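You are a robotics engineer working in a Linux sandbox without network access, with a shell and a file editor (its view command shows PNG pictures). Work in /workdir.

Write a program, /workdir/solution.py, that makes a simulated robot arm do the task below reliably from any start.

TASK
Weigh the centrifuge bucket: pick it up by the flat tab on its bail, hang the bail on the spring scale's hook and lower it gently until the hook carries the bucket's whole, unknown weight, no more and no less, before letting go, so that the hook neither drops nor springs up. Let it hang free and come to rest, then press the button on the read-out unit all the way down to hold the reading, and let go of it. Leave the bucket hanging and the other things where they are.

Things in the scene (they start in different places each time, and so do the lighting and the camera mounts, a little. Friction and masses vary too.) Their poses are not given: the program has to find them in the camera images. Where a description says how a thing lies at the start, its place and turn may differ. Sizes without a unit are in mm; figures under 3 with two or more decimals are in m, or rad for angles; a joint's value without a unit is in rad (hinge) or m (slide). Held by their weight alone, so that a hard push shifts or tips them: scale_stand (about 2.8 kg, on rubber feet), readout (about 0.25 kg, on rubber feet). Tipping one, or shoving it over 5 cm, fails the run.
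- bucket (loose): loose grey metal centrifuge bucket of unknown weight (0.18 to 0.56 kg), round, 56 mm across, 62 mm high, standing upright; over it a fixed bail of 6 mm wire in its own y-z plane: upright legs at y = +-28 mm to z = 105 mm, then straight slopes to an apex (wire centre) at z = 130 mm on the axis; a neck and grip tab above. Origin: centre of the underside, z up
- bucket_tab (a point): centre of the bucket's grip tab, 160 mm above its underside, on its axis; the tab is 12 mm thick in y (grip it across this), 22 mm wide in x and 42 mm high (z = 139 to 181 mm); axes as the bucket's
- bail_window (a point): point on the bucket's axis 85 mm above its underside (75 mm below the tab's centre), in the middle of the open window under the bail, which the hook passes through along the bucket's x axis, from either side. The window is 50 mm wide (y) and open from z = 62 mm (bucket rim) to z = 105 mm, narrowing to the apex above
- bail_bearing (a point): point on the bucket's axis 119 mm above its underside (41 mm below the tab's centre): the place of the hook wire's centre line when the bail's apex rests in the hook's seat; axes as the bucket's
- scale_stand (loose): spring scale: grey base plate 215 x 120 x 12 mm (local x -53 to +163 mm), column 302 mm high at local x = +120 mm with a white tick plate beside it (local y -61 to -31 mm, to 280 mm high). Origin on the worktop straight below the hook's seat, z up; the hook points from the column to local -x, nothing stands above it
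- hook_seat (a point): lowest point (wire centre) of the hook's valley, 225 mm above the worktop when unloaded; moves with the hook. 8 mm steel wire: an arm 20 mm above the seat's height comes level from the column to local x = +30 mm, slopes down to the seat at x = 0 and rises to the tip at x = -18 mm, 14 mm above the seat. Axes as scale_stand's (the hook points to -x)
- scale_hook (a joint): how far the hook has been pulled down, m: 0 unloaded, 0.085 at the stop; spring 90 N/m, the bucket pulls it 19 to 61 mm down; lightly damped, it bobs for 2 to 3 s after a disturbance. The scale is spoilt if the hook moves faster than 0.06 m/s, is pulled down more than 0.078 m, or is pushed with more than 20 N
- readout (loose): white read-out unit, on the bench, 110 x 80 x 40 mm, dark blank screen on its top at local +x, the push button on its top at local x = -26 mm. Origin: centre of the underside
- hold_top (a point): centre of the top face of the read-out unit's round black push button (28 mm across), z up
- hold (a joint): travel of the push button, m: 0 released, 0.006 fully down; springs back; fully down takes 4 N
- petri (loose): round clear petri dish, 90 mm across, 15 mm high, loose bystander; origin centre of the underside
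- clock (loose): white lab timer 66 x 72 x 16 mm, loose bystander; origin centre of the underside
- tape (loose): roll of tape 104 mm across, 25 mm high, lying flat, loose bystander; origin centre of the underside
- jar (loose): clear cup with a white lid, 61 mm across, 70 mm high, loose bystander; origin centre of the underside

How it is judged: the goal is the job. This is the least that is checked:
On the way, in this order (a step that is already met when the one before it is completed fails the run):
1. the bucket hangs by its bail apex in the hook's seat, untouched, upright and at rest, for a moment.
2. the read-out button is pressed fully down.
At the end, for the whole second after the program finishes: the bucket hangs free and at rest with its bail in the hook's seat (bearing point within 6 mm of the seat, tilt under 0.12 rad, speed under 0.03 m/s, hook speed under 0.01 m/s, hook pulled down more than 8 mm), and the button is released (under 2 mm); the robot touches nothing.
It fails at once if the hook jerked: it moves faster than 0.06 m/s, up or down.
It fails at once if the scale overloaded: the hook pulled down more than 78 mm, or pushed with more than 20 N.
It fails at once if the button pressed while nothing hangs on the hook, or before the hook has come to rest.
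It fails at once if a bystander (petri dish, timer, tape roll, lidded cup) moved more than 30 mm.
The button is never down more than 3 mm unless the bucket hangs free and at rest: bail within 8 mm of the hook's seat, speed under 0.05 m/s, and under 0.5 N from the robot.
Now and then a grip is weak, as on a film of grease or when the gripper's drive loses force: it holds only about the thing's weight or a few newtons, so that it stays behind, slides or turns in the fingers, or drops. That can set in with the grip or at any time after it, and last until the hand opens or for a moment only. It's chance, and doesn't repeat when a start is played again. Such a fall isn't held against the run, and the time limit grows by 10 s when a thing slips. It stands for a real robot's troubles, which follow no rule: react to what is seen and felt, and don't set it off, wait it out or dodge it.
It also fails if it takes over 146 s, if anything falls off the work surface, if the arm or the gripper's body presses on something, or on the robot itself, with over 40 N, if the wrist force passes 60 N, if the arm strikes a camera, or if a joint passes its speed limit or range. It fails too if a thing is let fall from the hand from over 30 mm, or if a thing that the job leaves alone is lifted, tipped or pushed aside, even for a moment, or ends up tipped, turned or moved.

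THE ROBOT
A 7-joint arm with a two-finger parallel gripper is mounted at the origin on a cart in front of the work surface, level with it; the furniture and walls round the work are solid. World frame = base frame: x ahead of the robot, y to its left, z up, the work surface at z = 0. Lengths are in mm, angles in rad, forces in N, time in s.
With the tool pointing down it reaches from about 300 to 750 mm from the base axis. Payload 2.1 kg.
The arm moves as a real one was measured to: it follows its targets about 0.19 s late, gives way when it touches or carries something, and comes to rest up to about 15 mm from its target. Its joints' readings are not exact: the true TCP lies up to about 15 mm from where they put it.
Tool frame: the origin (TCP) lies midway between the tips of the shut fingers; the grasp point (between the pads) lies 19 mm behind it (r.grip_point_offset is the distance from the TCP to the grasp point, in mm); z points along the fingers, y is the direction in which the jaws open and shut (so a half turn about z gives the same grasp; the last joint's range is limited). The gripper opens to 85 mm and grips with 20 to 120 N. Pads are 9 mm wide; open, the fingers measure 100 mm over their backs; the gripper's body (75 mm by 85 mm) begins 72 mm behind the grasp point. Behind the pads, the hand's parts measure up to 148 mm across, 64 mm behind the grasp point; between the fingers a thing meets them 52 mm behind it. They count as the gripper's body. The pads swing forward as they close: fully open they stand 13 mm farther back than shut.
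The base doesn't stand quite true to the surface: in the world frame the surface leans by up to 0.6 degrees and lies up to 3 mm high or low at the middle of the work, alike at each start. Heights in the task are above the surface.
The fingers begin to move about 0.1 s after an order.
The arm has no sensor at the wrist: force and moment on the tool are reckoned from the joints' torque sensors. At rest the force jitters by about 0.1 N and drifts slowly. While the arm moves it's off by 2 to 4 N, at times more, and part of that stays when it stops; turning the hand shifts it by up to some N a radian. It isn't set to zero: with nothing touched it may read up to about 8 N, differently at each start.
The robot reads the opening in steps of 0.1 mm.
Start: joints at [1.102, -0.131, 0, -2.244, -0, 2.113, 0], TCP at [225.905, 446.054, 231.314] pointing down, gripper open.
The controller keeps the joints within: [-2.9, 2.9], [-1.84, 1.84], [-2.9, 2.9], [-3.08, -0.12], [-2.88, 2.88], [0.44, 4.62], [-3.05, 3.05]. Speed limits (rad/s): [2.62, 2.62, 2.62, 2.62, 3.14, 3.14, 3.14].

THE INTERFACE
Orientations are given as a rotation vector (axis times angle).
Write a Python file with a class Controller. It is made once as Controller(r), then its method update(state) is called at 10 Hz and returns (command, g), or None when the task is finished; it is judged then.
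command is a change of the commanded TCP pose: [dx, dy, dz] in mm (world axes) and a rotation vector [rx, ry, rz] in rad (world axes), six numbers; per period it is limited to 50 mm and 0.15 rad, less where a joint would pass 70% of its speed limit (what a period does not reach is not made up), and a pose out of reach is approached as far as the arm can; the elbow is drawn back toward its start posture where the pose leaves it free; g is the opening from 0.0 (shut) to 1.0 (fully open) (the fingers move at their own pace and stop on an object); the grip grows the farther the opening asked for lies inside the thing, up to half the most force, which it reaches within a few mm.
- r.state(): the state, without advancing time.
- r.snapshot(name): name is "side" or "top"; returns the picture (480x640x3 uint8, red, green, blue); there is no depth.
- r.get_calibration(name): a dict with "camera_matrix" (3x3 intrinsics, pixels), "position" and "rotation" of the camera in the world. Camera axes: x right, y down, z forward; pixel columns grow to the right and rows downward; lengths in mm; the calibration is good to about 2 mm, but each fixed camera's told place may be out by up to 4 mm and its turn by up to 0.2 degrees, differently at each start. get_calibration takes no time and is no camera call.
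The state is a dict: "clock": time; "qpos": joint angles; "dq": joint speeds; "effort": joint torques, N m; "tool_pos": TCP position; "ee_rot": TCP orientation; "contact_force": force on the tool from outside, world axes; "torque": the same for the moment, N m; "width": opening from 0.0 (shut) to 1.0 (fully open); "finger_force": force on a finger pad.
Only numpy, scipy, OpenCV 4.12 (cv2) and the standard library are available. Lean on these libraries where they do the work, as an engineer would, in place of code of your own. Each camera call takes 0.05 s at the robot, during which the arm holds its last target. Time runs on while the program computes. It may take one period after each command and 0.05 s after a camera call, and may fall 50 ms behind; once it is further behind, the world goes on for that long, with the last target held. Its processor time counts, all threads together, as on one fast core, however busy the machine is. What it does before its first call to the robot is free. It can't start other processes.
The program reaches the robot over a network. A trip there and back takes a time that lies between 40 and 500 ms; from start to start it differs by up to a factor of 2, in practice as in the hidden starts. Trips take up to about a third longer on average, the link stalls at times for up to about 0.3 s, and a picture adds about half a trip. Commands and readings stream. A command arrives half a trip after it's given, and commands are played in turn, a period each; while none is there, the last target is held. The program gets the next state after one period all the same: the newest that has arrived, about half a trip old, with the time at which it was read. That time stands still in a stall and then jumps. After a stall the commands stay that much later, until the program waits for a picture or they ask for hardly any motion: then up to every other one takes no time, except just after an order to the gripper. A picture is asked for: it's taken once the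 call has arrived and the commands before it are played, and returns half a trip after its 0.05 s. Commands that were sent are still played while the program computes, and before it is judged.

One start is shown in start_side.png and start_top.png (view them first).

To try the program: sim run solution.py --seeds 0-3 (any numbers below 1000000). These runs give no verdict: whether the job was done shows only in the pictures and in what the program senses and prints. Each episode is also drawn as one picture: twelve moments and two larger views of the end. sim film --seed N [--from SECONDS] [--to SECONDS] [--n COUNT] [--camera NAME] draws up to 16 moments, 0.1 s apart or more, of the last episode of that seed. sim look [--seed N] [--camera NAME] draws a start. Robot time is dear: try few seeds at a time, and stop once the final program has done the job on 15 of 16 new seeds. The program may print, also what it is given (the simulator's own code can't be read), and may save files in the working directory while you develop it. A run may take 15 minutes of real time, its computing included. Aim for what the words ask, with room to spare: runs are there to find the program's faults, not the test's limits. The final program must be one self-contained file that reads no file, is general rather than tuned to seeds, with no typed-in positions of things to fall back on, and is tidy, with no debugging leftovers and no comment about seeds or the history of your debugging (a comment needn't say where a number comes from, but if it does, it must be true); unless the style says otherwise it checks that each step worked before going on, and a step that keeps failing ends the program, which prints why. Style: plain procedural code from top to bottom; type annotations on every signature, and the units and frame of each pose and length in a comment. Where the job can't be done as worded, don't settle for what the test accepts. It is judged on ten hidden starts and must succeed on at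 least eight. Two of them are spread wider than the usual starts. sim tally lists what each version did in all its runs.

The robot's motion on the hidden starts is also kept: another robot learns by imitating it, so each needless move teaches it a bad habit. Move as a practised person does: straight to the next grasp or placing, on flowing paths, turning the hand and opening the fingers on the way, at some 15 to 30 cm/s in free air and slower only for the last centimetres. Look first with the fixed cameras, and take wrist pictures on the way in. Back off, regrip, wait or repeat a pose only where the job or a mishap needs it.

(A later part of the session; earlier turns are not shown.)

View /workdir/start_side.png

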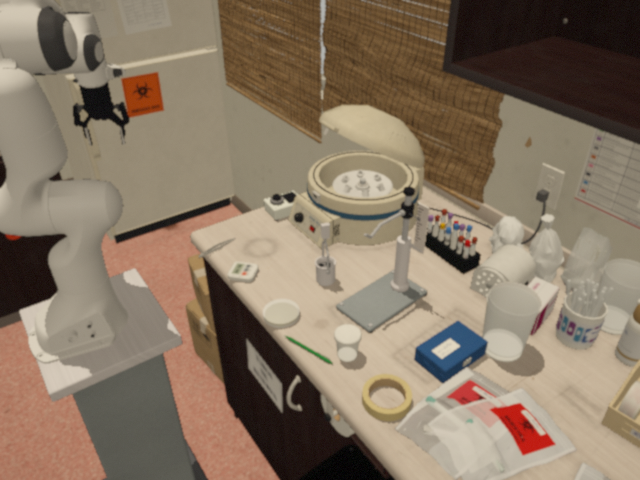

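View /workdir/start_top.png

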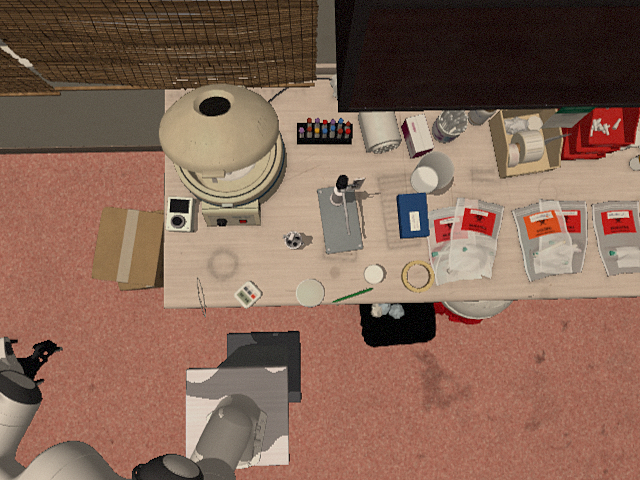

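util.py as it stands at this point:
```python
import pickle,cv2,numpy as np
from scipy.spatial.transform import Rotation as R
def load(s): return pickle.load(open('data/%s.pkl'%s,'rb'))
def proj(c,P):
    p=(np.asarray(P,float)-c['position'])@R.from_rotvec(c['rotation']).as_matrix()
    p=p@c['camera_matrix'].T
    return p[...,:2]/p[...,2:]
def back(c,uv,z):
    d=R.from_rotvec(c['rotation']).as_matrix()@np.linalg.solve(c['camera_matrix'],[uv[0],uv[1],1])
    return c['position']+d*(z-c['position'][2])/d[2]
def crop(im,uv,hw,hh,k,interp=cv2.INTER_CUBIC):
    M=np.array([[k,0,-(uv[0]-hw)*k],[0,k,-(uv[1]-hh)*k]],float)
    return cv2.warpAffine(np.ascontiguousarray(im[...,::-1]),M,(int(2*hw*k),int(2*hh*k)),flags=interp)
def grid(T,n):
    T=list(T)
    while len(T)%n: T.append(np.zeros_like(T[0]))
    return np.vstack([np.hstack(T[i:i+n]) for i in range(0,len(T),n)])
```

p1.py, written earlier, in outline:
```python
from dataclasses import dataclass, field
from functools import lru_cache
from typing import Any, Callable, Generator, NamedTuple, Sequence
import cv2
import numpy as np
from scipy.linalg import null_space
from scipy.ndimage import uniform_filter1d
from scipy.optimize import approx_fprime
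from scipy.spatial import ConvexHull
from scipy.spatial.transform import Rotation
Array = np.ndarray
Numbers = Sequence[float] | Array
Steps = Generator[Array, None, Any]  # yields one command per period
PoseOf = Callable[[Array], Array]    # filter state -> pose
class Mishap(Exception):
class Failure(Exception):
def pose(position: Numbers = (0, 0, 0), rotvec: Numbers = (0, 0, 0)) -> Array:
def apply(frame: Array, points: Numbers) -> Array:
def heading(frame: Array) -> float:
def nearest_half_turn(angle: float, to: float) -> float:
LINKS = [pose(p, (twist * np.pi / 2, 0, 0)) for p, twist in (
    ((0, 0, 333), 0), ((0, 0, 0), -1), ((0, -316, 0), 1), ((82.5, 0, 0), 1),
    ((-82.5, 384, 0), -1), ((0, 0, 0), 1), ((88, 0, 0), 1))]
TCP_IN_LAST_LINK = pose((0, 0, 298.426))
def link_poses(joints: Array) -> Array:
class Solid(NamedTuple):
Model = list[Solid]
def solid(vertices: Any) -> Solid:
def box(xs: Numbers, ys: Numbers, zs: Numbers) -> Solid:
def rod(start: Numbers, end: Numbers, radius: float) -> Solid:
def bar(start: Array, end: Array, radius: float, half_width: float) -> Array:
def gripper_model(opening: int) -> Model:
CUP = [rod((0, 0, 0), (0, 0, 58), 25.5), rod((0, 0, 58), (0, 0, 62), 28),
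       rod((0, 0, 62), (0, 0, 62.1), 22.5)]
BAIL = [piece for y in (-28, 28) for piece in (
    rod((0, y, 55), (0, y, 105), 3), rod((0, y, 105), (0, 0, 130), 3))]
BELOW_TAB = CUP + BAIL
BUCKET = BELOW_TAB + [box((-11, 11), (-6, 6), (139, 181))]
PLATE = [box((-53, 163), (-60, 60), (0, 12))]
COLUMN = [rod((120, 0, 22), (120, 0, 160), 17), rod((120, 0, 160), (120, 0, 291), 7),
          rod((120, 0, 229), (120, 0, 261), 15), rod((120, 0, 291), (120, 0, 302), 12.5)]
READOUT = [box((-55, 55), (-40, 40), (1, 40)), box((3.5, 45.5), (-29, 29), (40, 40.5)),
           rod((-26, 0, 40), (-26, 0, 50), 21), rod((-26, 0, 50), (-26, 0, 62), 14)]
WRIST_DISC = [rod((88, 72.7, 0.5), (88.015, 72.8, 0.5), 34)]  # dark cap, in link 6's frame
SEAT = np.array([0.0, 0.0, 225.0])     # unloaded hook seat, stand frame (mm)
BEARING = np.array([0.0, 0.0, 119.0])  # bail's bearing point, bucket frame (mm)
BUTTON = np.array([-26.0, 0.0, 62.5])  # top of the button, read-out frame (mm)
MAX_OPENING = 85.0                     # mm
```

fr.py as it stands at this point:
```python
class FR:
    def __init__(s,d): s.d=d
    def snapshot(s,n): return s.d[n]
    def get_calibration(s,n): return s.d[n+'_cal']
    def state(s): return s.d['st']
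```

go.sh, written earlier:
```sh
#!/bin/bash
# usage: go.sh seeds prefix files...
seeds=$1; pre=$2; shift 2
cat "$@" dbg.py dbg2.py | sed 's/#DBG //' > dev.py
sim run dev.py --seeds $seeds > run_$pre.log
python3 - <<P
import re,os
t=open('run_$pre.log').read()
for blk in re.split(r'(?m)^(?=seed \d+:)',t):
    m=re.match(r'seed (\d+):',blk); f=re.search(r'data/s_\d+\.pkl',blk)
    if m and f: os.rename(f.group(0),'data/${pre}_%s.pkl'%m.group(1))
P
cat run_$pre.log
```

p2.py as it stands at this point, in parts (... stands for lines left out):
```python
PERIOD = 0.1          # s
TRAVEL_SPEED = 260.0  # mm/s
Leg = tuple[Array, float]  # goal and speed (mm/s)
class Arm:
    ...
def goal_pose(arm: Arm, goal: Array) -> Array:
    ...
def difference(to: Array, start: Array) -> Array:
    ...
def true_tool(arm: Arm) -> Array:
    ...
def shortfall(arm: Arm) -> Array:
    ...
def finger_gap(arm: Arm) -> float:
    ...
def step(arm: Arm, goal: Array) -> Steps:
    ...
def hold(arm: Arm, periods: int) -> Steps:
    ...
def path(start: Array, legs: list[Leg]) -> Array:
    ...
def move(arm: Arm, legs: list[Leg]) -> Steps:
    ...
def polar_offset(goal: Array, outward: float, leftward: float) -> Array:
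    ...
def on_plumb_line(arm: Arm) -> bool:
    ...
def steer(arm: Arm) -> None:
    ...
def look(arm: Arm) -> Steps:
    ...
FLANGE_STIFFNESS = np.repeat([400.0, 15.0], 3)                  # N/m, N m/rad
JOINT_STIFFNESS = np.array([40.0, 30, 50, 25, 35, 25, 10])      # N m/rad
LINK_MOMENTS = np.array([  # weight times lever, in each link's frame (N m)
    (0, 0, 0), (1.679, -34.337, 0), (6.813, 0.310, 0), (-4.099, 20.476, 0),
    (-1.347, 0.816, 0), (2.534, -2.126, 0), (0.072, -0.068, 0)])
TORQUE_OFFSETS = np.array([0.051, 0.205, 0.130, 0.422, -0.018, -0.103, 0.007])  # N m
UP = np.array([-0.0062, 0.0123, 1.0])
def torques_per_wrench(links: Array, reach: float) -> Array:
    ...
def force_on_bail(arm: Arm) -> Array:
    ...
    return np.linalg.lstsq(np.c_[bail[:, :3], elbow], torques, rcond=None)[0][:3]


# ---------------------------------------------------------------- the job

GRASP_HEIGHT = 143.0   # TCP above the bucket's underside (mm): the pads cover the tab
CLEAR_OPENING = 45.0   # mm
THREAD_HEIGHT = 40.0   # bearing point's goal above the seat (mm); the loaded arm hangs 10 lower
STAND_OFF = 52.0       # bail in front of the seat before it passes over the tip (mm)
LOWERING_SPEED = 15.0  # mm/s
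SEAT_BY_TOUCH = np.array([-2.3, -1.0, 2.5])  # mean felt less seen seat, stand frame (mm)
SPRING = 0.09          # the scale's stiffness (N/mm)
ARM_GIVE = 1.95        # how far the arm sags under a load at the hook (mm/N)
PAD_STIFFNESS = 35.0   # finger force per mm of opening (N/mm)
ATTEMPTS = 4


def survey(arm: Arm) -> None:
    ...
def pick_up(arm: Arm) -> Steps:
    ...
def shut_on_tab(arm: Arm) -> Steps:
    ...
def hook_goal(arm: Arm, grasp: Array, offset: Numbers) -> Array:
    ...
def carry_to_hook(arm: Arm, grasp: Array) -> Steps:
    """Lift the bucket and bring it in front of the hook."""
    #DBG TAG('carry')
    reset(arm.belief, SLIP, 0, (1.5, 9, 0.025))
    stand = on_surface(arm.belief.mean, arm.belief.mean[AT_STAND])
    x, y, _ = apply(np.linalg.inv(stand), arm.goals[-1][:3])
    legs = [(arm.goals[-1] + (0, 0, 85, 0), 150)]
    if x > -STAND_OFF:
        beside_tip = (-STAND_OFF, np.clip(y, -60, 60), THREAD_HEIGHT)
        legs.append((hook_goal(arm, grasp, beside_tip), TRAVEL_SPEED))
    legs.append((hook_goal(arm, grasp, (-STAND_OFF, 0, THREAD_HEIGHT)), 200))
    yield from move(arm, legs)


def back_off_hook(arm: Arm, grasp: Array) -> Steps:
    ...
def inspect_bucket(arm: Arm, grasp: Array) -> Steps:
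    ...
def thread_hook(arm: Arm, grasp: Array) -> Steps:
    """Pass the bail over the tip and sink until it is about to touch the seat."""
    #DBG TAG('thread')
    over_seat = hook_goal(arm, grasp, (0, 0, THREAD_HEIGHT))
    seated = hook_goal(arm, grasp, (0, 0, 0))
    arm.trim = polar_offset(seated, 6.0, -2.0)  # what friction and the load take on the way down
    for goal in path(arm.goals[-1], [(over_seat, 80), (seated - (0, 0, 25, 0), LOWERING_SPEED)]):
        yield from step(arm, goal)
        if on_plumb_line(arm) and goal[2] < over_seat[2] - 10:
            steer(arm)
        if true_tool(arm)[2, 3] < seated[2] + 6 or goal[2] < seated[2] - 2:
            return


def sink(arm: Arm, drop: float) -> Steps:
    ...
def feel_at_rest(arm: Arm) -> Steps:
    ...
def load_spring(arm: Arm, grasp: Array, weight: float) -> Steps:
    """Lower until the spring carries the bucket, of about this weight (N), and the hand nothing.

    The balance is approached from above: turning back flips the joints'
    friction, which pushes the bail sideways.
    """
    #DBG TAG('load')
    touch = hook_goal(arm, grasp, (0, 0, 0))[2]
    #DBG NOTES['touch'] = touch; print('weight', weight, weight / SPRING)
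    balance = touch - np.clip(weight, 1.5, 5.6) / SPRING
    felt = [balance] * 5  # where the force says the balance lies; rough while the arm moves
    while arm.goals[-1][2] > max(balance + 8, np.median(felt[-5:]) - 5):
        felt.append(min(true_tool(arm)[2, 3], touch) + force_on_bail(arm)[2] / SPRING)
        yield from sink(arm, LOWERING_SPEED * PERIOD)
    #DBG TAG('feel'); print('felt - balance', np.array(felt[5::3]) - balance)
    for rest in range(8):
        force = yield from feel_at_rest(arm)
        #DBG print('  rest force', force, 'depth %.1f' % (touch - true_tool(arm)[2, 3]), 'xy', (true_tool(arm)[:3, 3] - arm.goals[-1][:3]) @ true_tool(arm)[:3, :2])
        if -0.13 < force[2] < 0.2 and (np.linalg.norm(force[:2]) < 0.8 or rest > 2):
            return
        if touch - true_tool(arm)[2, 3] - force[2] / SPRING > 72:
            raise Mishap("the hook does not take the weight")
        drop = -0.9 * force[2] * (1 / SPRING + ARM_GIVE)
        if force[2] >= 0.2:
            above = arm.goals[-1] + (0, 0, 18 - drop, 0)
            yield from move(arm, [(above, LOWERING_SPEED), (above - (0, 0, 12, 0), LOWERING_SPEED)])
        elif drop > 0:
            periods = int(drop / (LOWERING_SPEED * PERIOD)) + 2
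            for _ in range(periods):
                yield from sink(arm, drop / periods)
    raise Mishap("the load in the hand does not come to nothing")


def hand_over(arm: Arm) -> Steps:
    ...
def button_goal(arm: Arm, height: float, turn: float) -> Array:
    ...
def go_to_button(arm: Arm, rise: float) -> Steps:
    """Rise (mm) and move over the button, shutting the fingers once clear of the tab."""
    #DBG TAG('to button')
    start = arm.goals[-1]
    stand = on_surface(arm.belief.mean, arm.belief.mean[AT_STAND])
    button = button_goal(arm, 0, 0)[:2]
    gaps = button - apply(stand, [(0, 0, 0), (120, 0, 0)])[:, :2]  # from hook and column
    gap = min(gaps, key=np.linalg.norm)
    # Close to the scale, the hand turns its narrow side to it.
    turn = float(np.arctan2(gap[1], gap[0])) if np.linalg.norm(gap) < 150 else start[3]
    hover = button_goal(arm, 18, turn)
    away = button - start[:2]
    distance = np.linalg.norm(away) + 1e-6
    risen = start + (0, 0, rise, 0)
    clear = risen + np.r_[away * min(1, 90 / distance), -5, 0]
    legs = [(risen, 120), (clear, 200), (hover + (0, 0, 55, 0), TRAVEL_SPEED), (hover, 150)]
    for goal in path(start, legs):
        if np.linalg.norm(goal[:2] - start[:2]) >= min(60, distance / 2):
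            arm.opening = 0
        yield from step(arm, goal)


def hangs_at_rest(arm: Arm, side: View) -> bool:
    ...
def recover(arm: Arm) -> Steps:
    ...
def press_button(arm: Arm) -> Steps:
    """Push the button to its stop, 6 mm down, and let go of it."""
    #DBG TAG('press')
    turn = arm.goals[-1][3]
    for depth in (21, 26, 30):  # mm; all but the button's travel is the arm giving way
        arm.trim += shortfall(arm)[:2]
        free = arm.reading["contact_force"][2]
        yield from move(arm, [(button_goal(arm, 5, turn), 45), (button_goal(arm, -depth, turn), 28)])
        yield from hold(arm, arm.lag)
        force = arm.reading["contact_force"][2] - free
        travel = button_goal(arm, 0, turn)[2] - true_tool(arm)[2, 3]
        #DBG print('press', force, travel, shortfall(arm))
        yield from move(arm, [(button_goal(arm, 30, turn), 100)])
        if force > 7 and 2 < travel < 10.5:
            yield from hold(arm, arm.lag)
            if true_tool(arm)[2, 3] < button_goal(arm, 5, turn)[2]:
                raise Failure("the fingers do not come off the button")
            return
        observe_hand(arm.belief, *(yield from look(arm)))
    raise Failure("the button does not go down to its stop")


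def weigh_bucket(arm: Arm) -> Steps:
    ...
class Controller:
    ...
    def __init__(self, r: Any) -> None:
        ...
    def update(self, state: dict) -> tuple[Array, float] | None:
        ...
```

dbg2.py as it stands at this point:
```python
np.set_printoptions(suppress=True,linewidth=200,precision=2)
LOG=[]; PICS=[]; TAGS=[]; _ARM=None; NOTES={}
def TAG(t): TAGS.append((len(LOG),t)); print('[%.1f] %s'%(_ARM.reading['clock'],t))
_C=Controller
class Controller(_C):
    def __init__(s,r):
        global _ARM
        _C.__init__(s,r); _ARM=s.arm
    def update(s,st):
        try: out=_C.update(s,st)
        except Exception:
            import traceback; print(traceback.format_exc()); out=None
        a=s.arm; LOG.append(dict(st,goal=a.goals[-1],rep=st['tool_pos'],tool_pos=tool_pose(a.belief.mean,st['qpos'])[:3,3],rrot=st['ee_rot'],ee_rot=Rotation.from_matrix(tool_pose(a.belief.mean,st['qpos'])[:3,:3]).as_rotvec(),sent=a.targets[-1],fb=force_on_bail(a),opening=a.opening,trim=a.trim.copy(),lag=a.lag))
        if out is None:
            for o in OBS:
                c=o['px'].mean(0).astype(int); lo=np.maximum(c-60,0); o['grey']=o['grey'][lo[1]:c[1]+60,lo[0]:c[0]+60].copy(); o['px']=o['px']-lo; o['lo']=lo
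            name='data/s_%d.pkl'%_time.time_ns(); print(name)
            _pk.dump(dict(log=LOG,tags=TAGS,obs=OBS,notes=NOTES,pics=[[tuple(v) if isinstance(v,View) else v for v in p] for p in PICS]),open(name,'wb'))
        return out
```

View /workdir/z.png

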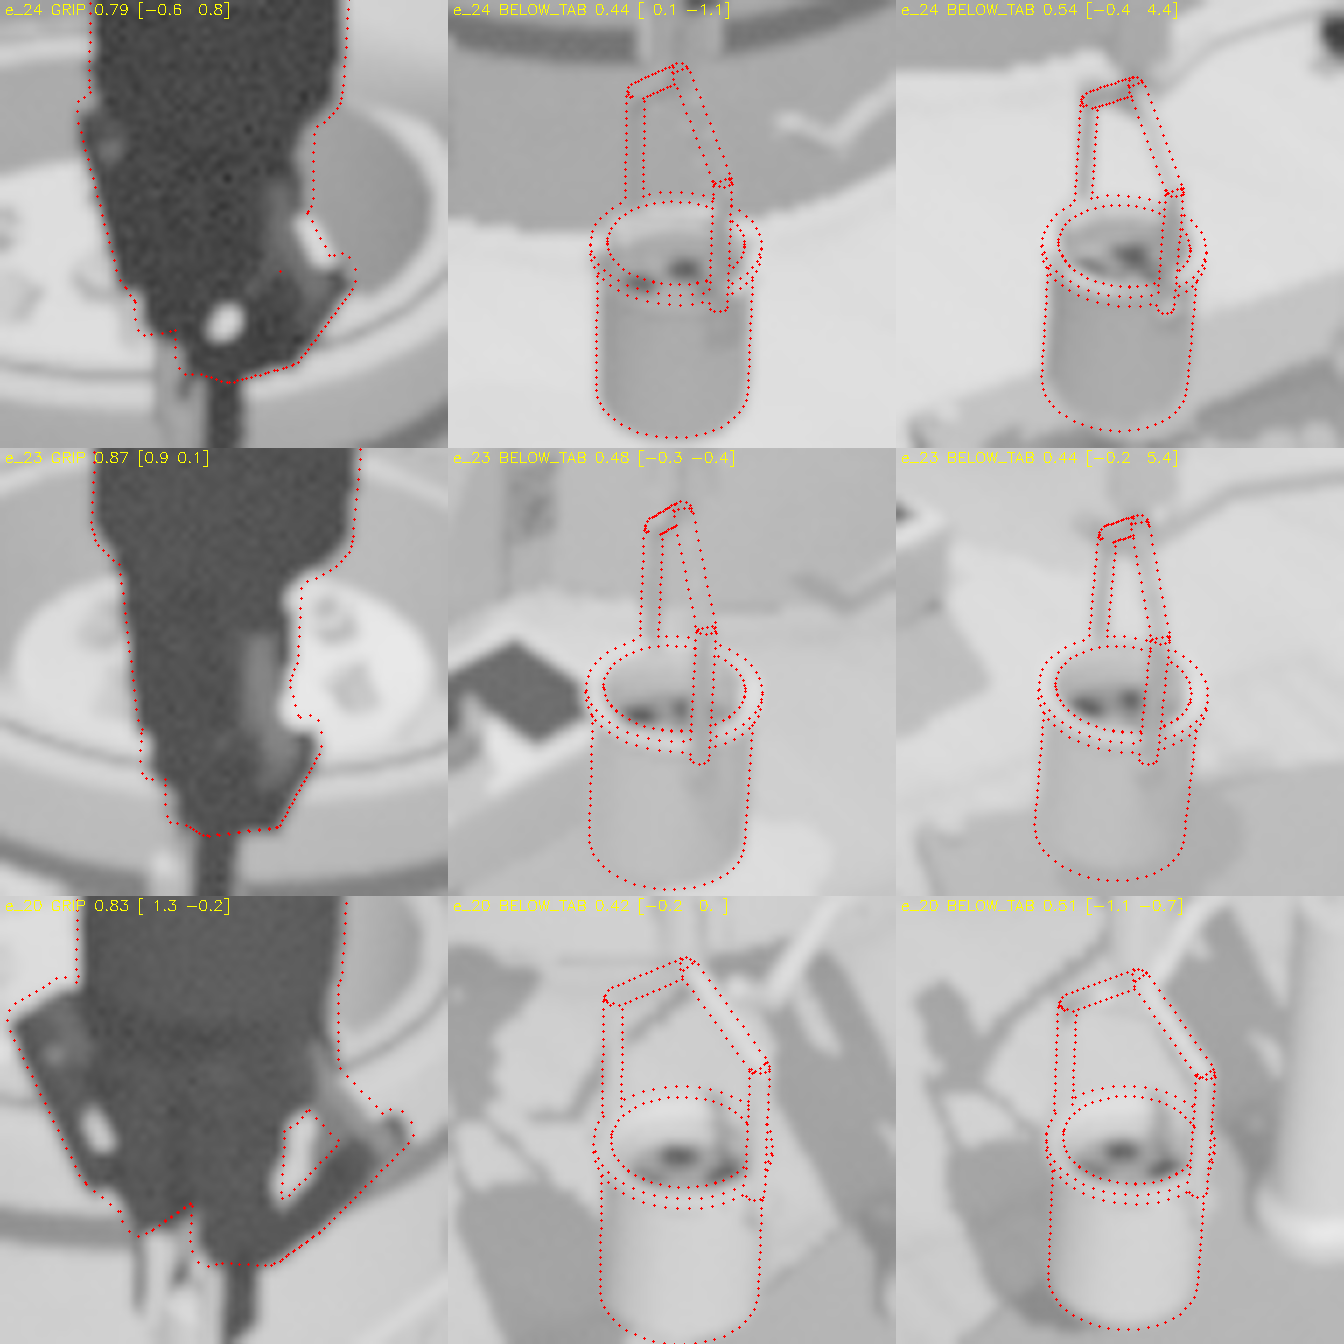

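```bash
cd /workdir; python3 - <<'E'
from util import *
np.set_printoptions(suppress=True,precision=2)
d=load('e_22');L=d['log'];print(d['tags'])
k0=d['tags'][1][0]
for l in L[k0+5:k0+30]: print('%.1f'%l['clock'],'z %.1f goal %.1f'%(l['tool_pos'][2],l['goal'][2]),'gap %.1f ff %.1f'%(l['width']*85,l['finger_force']),l['fb'],l['contact_force'],l['opening'])
import glob
for f in sorted(glob.glob('data/[a-e]_*.pkl')):
    d=pickle.load(open(f,'rb'));T={n:k for k,n in d['tags']}; ff=[l['finger_force'] for l in d['log'][T['carry']:T.get('ease',T['carry']+100)]]; print(f[5:-4],'%.0f'%min(ff),end='; ')
E
sim film --seed 22 --from 7 --to 16 --n 12 --camera side
```

```text
[(0, 'approach'), (50, 'close'), (59, 'carry'), (72, 'recover'), (82, 'approach'), (114, 'close'), (122, 'carry'), (147, 'thread'), (178, 'load'), (215, 'feel'), (245, 'ease'), (298, 'open'), (298, 'to button'), (332, 'press')]
7.4 z 142.2 goal 141.4 gap 20.9 ff 0.0 [ 0.35 -0.3  -0.08] [-0.62 -1.48 -1.84] 0
7.5 z 142.1 goal 141.4 gap 16.0 ff 0.0 [ 0.24 -0.18  0.14] [-0.79 -1.77 -2.23] 0
7.6 z 142.0 goal 141.4 gap 13.0 ff 0.3 [-0.46 -0.13  0.68] [-1.83 -1.66 -1.49] 0
7.7 z 142.3 goal 141.4 gap 11.5 ff 20.0 [-0.85  0.5   3.6 ] [-2.85 -0.03  0.85] 0
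7.8 z 142.4 goal 144.4 gap 10.4 ff 58.7 [-0.8  -0.16  1.24] [-2.37 -0.45 -1.36] 0
7.9 z 142.4 goal 150.4 gap 10.4 ff 59.0 [-1.09  0.12  3.77] [-2.73 -0.14  1.84] 0
8.0 z 142.4 goal 159.4 gap 10.4 ff 58.9 [-0.01 -0.24  2.89] [-2.29 -0.56  0.64] 0
8.1 z 142.4 goal 171.4 gap 10.7 ff 44.4 [ 0.16 -0.33  2.72] [-2.39 -0.91  0.28] 0
8.2 z 142.3 goal 186.4 gap 10.9 ff 39.5 [ 0.15 -0.24  2.3 ] [-2.26 -0.97 -0.  ] 0
8.3 z 142.3 goal 200.8 gap 10.9 ff 39.4 [ 0.37 -0.39  1.55] [-1.8  -0.97  1.17] 0
8.4 z 142.2 goal 213.3 gap 10.9 ff 39.4 [ 1.11 -0.3  -1.67] [-2.18 -0.81  1.13] 0
8.5 z 142.3 goal 224.0 gap 10.9 ff 39.2 [ 2.25 -0.7  -6.38] [-2.26 -1.19 -1.11] 0
8.6 z 142.4 goal 232.8 gap 10.9 ff 38.9 [  3.66  -0.93 -12.48] [-1.79 -1.47 -4.02] 0
8.7 z 142.8 goal 239.7 gap 10.9 ff 38.4 [  4.06  -0.91 -18.28] [-2.44 -1.43 -6.06] 0
8.8 z 146.0 goal 245.4 gap 10.9 ff 35.0 [  5.37  -0.35 -22.64] [-2.29 -0.33 -6.55] 0
8.9 z 154.8 goal 251.1 gap 10.9 ff 27.5 [  5.99   2.37 -24.28] [-1.72 -1.28 -5.99] 0
9.0 z 167.8 goal 256.8 gap 9.9 ff 36.0 [  6.99   7.1  -25.3 ] [ 0.17 -0.88 -7.13] 0
9.1 z 185.2 goal 256.8 gap 3.7 ff 0.0 [  6.81  12.56 -20.55] [-0.03 -0.19 -4.21] 45.0
9.2 z 200.7 goal 256.8 gap 0.0 ff 0.0 [  7.34  19.34 -17.76] [ 0.31 -0.08 -3.34] 45.0
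9.3 z 216.7 goal 258.8 gap 0.0 ff 0.0 [  7.08  24.31 -13.3 ] [ 0.32  0.14 -3.08] 45.0
9.4 z 225.9 goal 260.8 gap 0.0 ff 0.0 [  7.12  28.86 -10.62] [ 0.53  0.07 -1.97] 45.0
9.5 z 234.3 goal 262.8 gap 0.0 ff 0.0 [ 7.19 30.11 -8.55] [ 0.41  1.35 -3.48] 45.0
9.6 z 240.9 goal 264.8 gap 0.0 ff 0.0 [ 5.15 19.39 -5.77] [-1.61  0.31 -3.22] 45.0
9.7 z 247.2 goal 266.8 gap 0.0 ff 0.0 [ 2.76 10.39 -3.  ] [-0.48 -0.12 -2.93] 45.0
9.8 z 252.6 goal 266.8 gap 10.9 ff 0.0 [ 1.38  4.46 -2.31] [-0.64 -1.26 -2.74] 45.0
a_0 59; a_1 59; a_2 60; a_3 60; b_6 58; b_7 58; b_8 58; b_9 59; c_6 58; c_7 58; c_8 59; c_9 55; d_20 59; d_21 58; d_22 58; d_7 58; e_20 59; e_22 58; e_23 58; e_24 59; picture: /workdir/pics/part_1_22.png
```

View /workdir/pics/part_1_22.png

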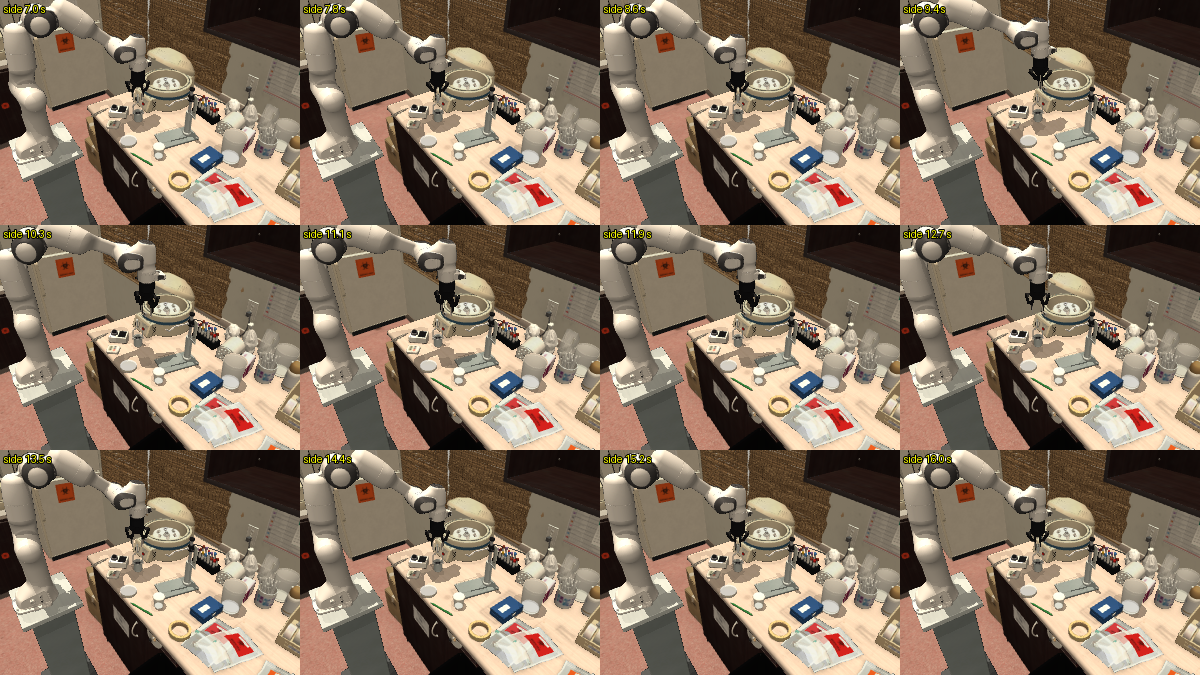

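```bash
cd /workdir; python3 - <<'E'
from util import *
import glob
np.set_printoptions(suppress=True,precision=1,linewidth=200)
for f in sorted(glob.glob('data/[de]_*.pkl')):
    d=pickle.load(open(f,'rb'));T={n:k for k,n in d['tags']}
    if 'press' not in T: continue
    L=d['log'][T['press']:]; g=np.array([l['goal'][2] for l in L]); k=np.nonzero(g<g.min()+.01)[0][-1]
    print(f,np.array([l['fb'][2] for l in L[k-4:k+8]]),L[k+1]['fb'][:2],np.array([l['tool_pos'][2] for l in L[k-8:k+6]]))
s=open('p2.py').read()
s=s.replace('THREAD_HEIGHT = 40.0   # bearing point\'s goal above the seat (mm); the loaded arm hangs 10 lower','THREAD_HEIGHT = 43.0   # bearing point\'s goal above the seat (mm); the loaded arm hangs 10 lower')
s=s.replace('STAND_OFF = 52.0       # bail in front of the seat before it passes over the tip (mm)','STAND_OFF = 85.0       # bail in front of the seat, clear of the base plate, before threading (mm)')
s=s.replace('[-2.3, -1.0, 2.5]','[-1.7, -1.8, 3.5]').replace('balance + 8,','balance + 9,').replace('(over_seat, 80)','(over_seat, 100)')
s=s.replace('''    if x > -STAND_OFF:
        beside_tip = (-STAND_OFF, np.clip(y, -60, 60), THREAD_HEIGHT)
        legs.append((hook_goal(arm, grasp, beside_tip), TRAVEL_SPEED))
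''','')
s=s.replace('''    stand = on_surface(arm.belief.mean, arm.belief.mean[AT_STAND])
    x, y, _ = apply(np.linalg.inv(stand), arm.goals[-1][:3])
    legs = [(arm.goals[-1] + (0, 0, 85, 0), 150)]
''','''    stand = on_surface(arm.belief.mean, arm.belief.mean[AT_STAND])
    x, y, _ = apply(np.linalg.inv(stand), arm.goals[-1][:3])
    legs = [(arm.goals[-1] + (0, 0, 85, 0), 150)]
    if x > -STAND_OFF and abs(y) * (STAND_OFF - 20) < 90 * (x + STAND_OFF):
        beside_tip = (-20, np.copysign(90, y), THREAD_HEIGHT)  # the straight way is too close
        legs.append((hook_goal(arm, grasp, beside_tip), TRAVEL_SPEED))
''')
open('p2.py','w').write(s)
E
python3 - <<'E'
from util import *; from p1 import *
from fr import FR
for s in range(20):
    d=load(s); b=Belief(); V=[take_view(FR(d),n) for n in ('top','side')]; find_fixtures(b,*V); find_bucket(b,*V); x=b.mean; st=np.linalg.inv(on_surface(x,x[AT_STAND]))
    print(s,'stand',x[AT_STAND].round(1),'bucket',x[AT_BUCKET].round(0)[:2],'in stand',apply(st,standing_pose(x)[:3,3])[:2].round(),'button',x[AT_READOUT].round(1),apply(st,apply(on_surface(x,x[AT_READOUT]),BUTTON))[:2].round())
E
```

```text
data/d_20.pkl [10.6 11.7 12.7 13.  13.9 13.9 14.6 14.2 14.4 14.4 14.4 13.7] [-6.2  0.5] [56.  54.5 54.2 54.2 54.1 54.1 54.1 54.  54.  54.  54.  54.  54.  54. ]
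data/d_21.pkl [ 9.2  9.8 10.5 10.5 10.7 10.8 10.7 10.9 10.9 11.  11.7 12.2] [-4.4  1.7] [59.2 57.9 57.8 57.8 57.8 57.7 57.7 57.7 57.6 57.7 57.6 57.6 57.7 57.6]
data/d_7.pkl [ 9.1  9.6  9.9  9.9 10.1 10.2 10.  10.2 10.1 10.8 11.  11.2] [-4.9  1.6] [58.6 57.4 56.8 56.7 56.7 56.7 56.7 56.7 56.7 56.7 56.7 56.7 56.7 56.7]
data/e_20.pkl [10.9 11.7 12.7 12.9 13.4 13.8 14.3 14.7 14.8 14.8 14.9 13.9] [-6.2  0.3] [56.3 55.  54.7 54.7 54.6 54.6 54.6 54.6 54.5 54.5 54.5 54.5 54.5 54.5]
data/e_22.pkl [11.2 12.8 13.7 13.8 14.2 14.3 14.9 14.7 14.8 15.1 14.3 12. ] [-6.3 -0.2] [57.9 56.5 55.7 55.7 55.6 55.6 55.5 55.5 55.5 55.5 55.5 55.5 55.5 55.5]
data/e_23.pkl [ 9.6 10.1 10.9 10.9 11.2 11.3 11.3 11.5 11.6 11.8 11.5 10.4] [-4.5  1.8] [60.6 59.3 58.1 58.1 58.1 58.1 58.1 58.  58.  58.  58.  58.  58.  58. ]
data/e_24.pkl [10.4 12.  12.7 12.9 12.8 12.8 13.  13.  13.  13.2 13.8 13.9] [-5.8  0.2] [57.5 55.9 54.7 54.7 54.6 54.6 54.6 54.6 54.6 54.6 54.6 54.6 54.6 54.6]
0 stand [ 5.949e+02 -3.505e+02  4.000e-01] bucket [494. 134.] in stand [110. 482.] button [ 5.423e+02 -1.177e+02 -2.000e-01] [ 27. 248.]
1 stand [ 5.636e+02 -3.024e+02 -1.000e-01] bucket [539. 163.] in stand [-62. 462.] button [ 4.989e+02 -4.310e+01 -1.000e-01] [-111.  255.]
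2 stand [ 5.738e+02 -3.053e+02 -1.000e-01] bucket [538. 187.] in stand [-97. 484.] button [ 5.042e+02 -8.110e+01 -2.000e-01] [-123.  216.]
3 stand [ 5.543e+02 -3.459e+02  1.000e-01] bucket [556. 159.] in stand [ 69. 500.] button [ 5.199e+02 -1.447e+02  1.000e-01] [-33. 205.]
4 stand [ 5.356e+02 -3.681e+02  1.000e-01] bucket [441. 181.] in stand [-60. 554.] button [ 5.968e+02 -1.765e+02 -1.000e-01] [ 47. 192.]
5 stand [ 5.036e+02 -3.552e+02  5.000e-01] bucket [ 571. -137.] in stand [160. 163.] button [551.4 136.6   0.8] [244. 406.]
6 stand [ 5.550e+02 -3.874e+02  3.000e-01] bucket [ 515. -110.] in stand [ 49. 276.] button [534.5 156.9   0.6] [126. 517.]
7 stand [ 6.502e+02 -3.002e+02  1.000e-01] bucket [470. -33.] in stand [-146.  287.] button [ 5.424e+02 -1.503e+02 -4.000e-01] [-111.  175.]
8 stand [ 4.818e+02 -4.203e+02  1.000e-01] bucket [533.  -6.] in stand [ 84. 408.] button [ 5.439e+02  1.618e+02 -1.000e-01] [ 83. 581.]
9 stand [ 5.101e+02 -3.575e+02  2.000e-01] bucket [531.  -2.] in stand [ 96. 343.] button [502.8 155.6  -0.6] [ 83. 521.]
10 stand [ 5.730e+02 -3.911e+02 -3.000e-01] bucket [613. 154.] in stand [-129.  531.] button [ 550.1 -222.8   -0.6] [-98. 160.]
11 stand [ 6.454e+02 -2.532e+02 -4.000e-01] bucket [532. -25.] in stand [-188.  172.] button [ 507.9 -172.2    0. ] [-182.   16.]
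12 stand [ 5.676e+02 -2.455e+02 -5.000e-01] bucket [497.  25.] in stand [-198.  198.] button [ 4.715e+02 -1.088e+02 -3.000e-01] [-178.   65.]
13 stand [ 5.584e+02 -3.357e+02  4.000e-01] bucket [ 519. -216.] in stand [  5. 126.] button [ 5.206e+02  3.220e+01 -1.000e-01] [ 71. 369.]
14 stand [ 5.679e+02 -3.753e+02 -2.000e-01] bucket [444. -20.] in stand [-183.  329.] button [556.8 168.3  -0. ] [-129.  530.]
15 stand [ 5.343e+02 -3.264e+02 -4.000e-01] bucket [ 458. -154.] in stand [-136.  130.] button [4.95e+02 6.74e+01 3.00e-01] [-206.  333.]
16 stand [ 5.862e+02 -3.622e+02  1.000e-01] bucket [535.  84.] in stand [  2. 449.] button [ 5.184e+02 -2.402e+02  1.000e-01] [-79. 129.]
17 stand [ 5.839e+02 -3.896e+02 -1.000e-01] bucket [ 530. -129.] in stand [-69. 257.] button [ 4.95e+02  4.40e+00 -4.00e-01] [-136.  397.]
18 stand [ 4.848e+02 -3.463e+02 -4.000e-01] bucket [502. -14.] in stand [-119.  311.] button [555.7 148.4   0.6] [-149.  458.]
19 stand [ 6.315e+02 -3.163e+02 -1.000e-01] bucket [ 511. -174.] in stand [-131.  132.] button [495.8 118.1  -0. ] [-194.  422.]
```

```bash
cd /workdir; python3 - <<'E'
s=open('p2.py').read()
s=s.replace('''    legs = [(arm.goals[-1] + (0, 0, 85, 0), 150)]
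    if x > -STAND_OFF and abs(y) * (STAND_OFF - 20) < 90 * (x + STAND_OFF):
        beside_tip = (-20, np.copysign(90, y), THREAD_HEIGHT)  # the straight way is too close
''','''    legs = [(arm.goals[-1] + (0, 0, 105, 0), 170)]
    if x + STAND_OFF > 0.45 * abs(y):  # the straight way would graze the hook
        beside_tip = (-55, np.clip(y, -65, 65), THREAD_HEIGHT)
''')
s=s.replace('''    turn = float(np.arctan2(gap[1], gap[0])) if np.linalg.norm(gap) < 150 else start[3]
''','''    turn = start[3]
    if np.linalg.norm(gap) < 150:
        turn = nearest_half_turn(np.arctan2(gap[1], gap[0]), turn + 0.8)
''').replace('''    # Close to the scale, the hand turns its narrow side to it.
    turn = start[3]
    if np.linalg.norm(gap) < 150:
''','''    turn = start[3]
    if np.linalg.norm(gap) < 150:  # close to the scale, the hand turns its narrow side to it
''')
s=s.replace('''    for depth in (21, 26, 30):  # mm; all but the button's travel is the arm giving way
        arm.trim += shortfall(arm)[:2]
        free = arm.reading["contact_force"][2]
        yield from move(arm, [(button_goal(arm, 5, turn), 45), (button_goal(arm, -depth, turn), 28)])
        yield from hold(arm, arm.lag)
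        force = arm.reading["contact_force"][2] - free
''','''    for depth in (20, 25, 30):  # mm; all but the button's travel is the arm giving way
        arm.trim += shortfall(arm)[:2]
        pressed = button_goal(arm, -depth, turn)
        pressed[:2] += polar_offset(pressed, -4, 0)  # pushing down, the arm reaches out
        yield from move(arm, [(button_goal(arm, 5, turn), 45), (pressed, 28)])
        yield from hold(arm, arm.lag)
        force = force_on_bail(arm)[2]
''').replace("print('press', force, travel,","print('press', force_on_bail(arm), travel,").replace('if force > 7 and 2 < travel < 10.5:','if force > 6.5 and 1.5 < travel < 11:')
s=s.replace('force_on_bail','outside_force')
open('p2.py','w').write(s)
s=open('dbg2.py').read().replace('force_on_bail','outside_force').replace('''        a=s.arm;''','''        if out is not None and FAULT:
            k=[i for i,t in TAGS if t==FAULT[0]]
            if k and 0<=len(LOG)-k[0]-FAULT[1]<FAULT[2]: out=(out[0],FAULT[3]/85)
        a=s.arm;''')
s='FAULT=globals().get("FAULT")\n'+s
open('dbg2.py','w').write(s)
E
echo "FAULT=('carry',12,4,12.6)" > f1.py; echo "FAULT=('load',4,4,12.6)" > f2.py; echo "FAULT=('thread',0,4,12.6)" > f3.py
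for i in 1 2 3; do ./go.sh $((24+i)) f p1.py p2.py f$i.py | grep -v -e fixture -e ' obs [RPCGW]' ; done
```

```text
seed 25: ran (46.41 s, 1.52 s of it while the program computed)
  peaks (forces smoothed over 0.04 s; joint_speed as a share of its limit): {'wrist_N': 14.46, 'joint_speed': 0.29}
  printed:
    trip 0.22776666666666667 6
    bucket 0.45 [516.34 137.51   3.73] [0.38 0.26 0.26 0.26 0.18 0.22 0.18 0.18]
       obs BUCKET     top  score 0.62 shift [0.06 0.13] sd [0.86 0.83]
       obs BUCKET     side score 0.35 shift [ 0.87 -0.93] sd [0.45 0.35]
    [0.0] approach
    [6.0] close
    grip 10.152224824355972 60.037884021645596 short [-0.63 -1.01 -1.18]
    [6.8] carry
    Mishap: the tab slid out of the fingers.
    [8.9] recover
       obs BUCKET     side score 0.03 shift [-0.93  0.93] sd [0.76 0.45] REJECTED
       obs BELOW_TAB  side score 0.05 shift [0.93 0.5 ] sd [1.08 3.02] REJECTED
    bucket 0.55 [510.17  49.17   3.57] [0.43 0.25 0.26 0.19 0.24 0.2  0.2  0.23]
       obs BUCKET     top  score 0.64 shift [-0.43 -0.06] sd [0.52 0.52]
       obs BUCKET     side score 0.48 shift [0.44 0.44] sd [0.3  0.22]
    [13.3] approach
    [17.3] close
    grip 10.271662763466043 59.29993998996274 short [-1.38 -0.85 -1.29]
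    [18.1] carry
       obs BELOW_TAB  side score 0.50 shift [ 0.81 -0.18] sd [1.18 3.2 ]
    in tool [  3.19   0.   145.35] slip [0.51 0.1  1.32] sag [-1.45 -3.62 11.75]
    [22.2] thread
    [25.9] load
    weight 4.1383942687526485 45.982158541696094
    [28.7] feel
    felt - balance [-3.3  -3.5  -1.82 -3.92 -3.2  -5.7  -5.39 -6.36 -6.25 -5.66]
      rest force [-0.25 -0.08 -0.85] depth 38.7 xy [ 1.13 -1.02]
      rest force [-0.06  0.01  0.  ] depth 47.0 xy [ 1.06 -0.96]
    [31.9] ease
    [36.5] open
    released 40 depth 47.00435964394009 [0.   0.1  0.04]
    [36.5] to button
       obs BELOW_TAB  side score 0.44 shift [-0.25  2.25] sd [1.08 3.02]
       obs BELOW_TAB  side score 0.44 shift [-0.25  2.25] sd [1.08 3.02]
    hanging [ -0.68  -0.09 -46.47] bearing at release [-0.07  0.44  2.86]
    [40.5] press
    press [-4.78  0.87 12.99] 5.249652214346625 [ -4.57  -0.16 -14.75]
    Done: the bucket pulls the hook down 46 mm.
    data/s_1799218478082893673.pkl
seed 25 drawn, picture: /workdir/pics/film_46_25.png
1 run
seed 26: ran (31.53 s, 1.02 s of it while the program computed)
  peaks (forces smoothed over 0.04 s; joint_speed as a share of its limit): {'wrist_N': 14.87, 'joint_speed': 0.37}
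  printed:
    trip 0.2639 6
    bucket 0.51 [ 512.34 -200.66    0.18] [0.45 0.27 0.29 0.24 0.26 0.22 0.18 0.2 ]
       obs BUCKET     top  score 0.49 shift [-0.19  0.  ] sd [0.78 0.79]
       obs BUCKET     side score 0.54 shift [0.31 0.  ] sd [0.4  0.29]
    [0.0] approach
    [7.3] close
    grip 10.271662763466043 59.52952751911653 short [-1.66 -1.27 -0.48]
    [8.1] carry
       obs BELOW_TAB  side score 0.45 shift [-0.5  -0.81] sd [0.69 3.32]
    in tool [ -0.74   0.   140.5 ] slip [-0.55 -3.06 -1.41] sag [ 0.5  -0.35 12.17]
    [11.3] thread
    [14.8] load
    weight 4.292788743195854 47.69765270217616
    Mishap: the tab slid out of the fingers.
    [16.1] recover
       obs BUCKET     side score 0.13 shift [ 1.68 -0.06] sd [0.82 0.54] REJECTED
       obs BELOW_TAB  side score 0.43 shift [-1.    3.43] sd [1.1  3.03]
       obs BELOW_TAB  side score 0.43 shift [-0.94  3.25] sd [1.1  3.03]
    [21.9] to button
    [26.1] press
    press [-5.76 -0.97 13.52] 4.66013552337467 [ -3.73  -0.69 -15.34]
    Done: the bucket pulls the hook down 50 mm.
    data/s_1799218527083048711.pkl
seed 26 drawn, picture: /workdir/pics/film_47_26.png
1 run
seed 27: ran (21.85 s, 1.52 s of it while the program computed)
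  peaks (forces smoothed over 0.04 s; joint_speed as a share of its limit): {'wrist_N': 6.47, 'joint_speed': 0.37}
  printed:
    trip 0.37776666666666664 7
    bucket 0.57 [448.   -15.66   3.99] [0.46 0.28 0.26 0.25 0.23 0.24 0.2  0.27]
       obs BUCKET     top  score 0.61 shift [0.12 0.25] sd [0.79 0.79]
       obs BUCKET     side score 0.56 shift [ 0.44 -0.44] sd [0.41 0.31]
    [0.0] approach
    [6.9] close
    grip 10.032786885245901 60.143699238833506 short [-0.29 -1.04 -1.81]
    [7.8] carry
       obs BELOW_TAB  side score 0.61 shift [ 0.06 -0.56] sd [0.57 3.43]
    in tool [ -0.06   0.   143.01] slip [ 0.03 -1.42  0.07] sag [-2.45 -6.41 14.89]
    [12.3] thread
    Mishap: the tab slid out of the fingers.
    [13.4] recover
       obs BUCKET     side score 0.14 shift [-0.18 -1.68] sd [0.79 0.48] REJECTED
       obs BELOW_TAB  side score 0.18 shift [0.56 0.56] sd [1.16 3.13] REJECTED
    bucket 0.31 [425.35 257.84   4.33] [0.26 0.27 0.23 0.22 0.25 0.26 0.19 0.2 ]
    Stopped: the bucket neither hangs on the hook nor stands upright on the bench.
    data/s_1799218560348865524.pkl
seed 27 drawn, picture: /workdir/pics/film_48_27.png
1 run
```

View /workdir/pics/film_48_27.png

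View /workdir/pics/film_47_26.png

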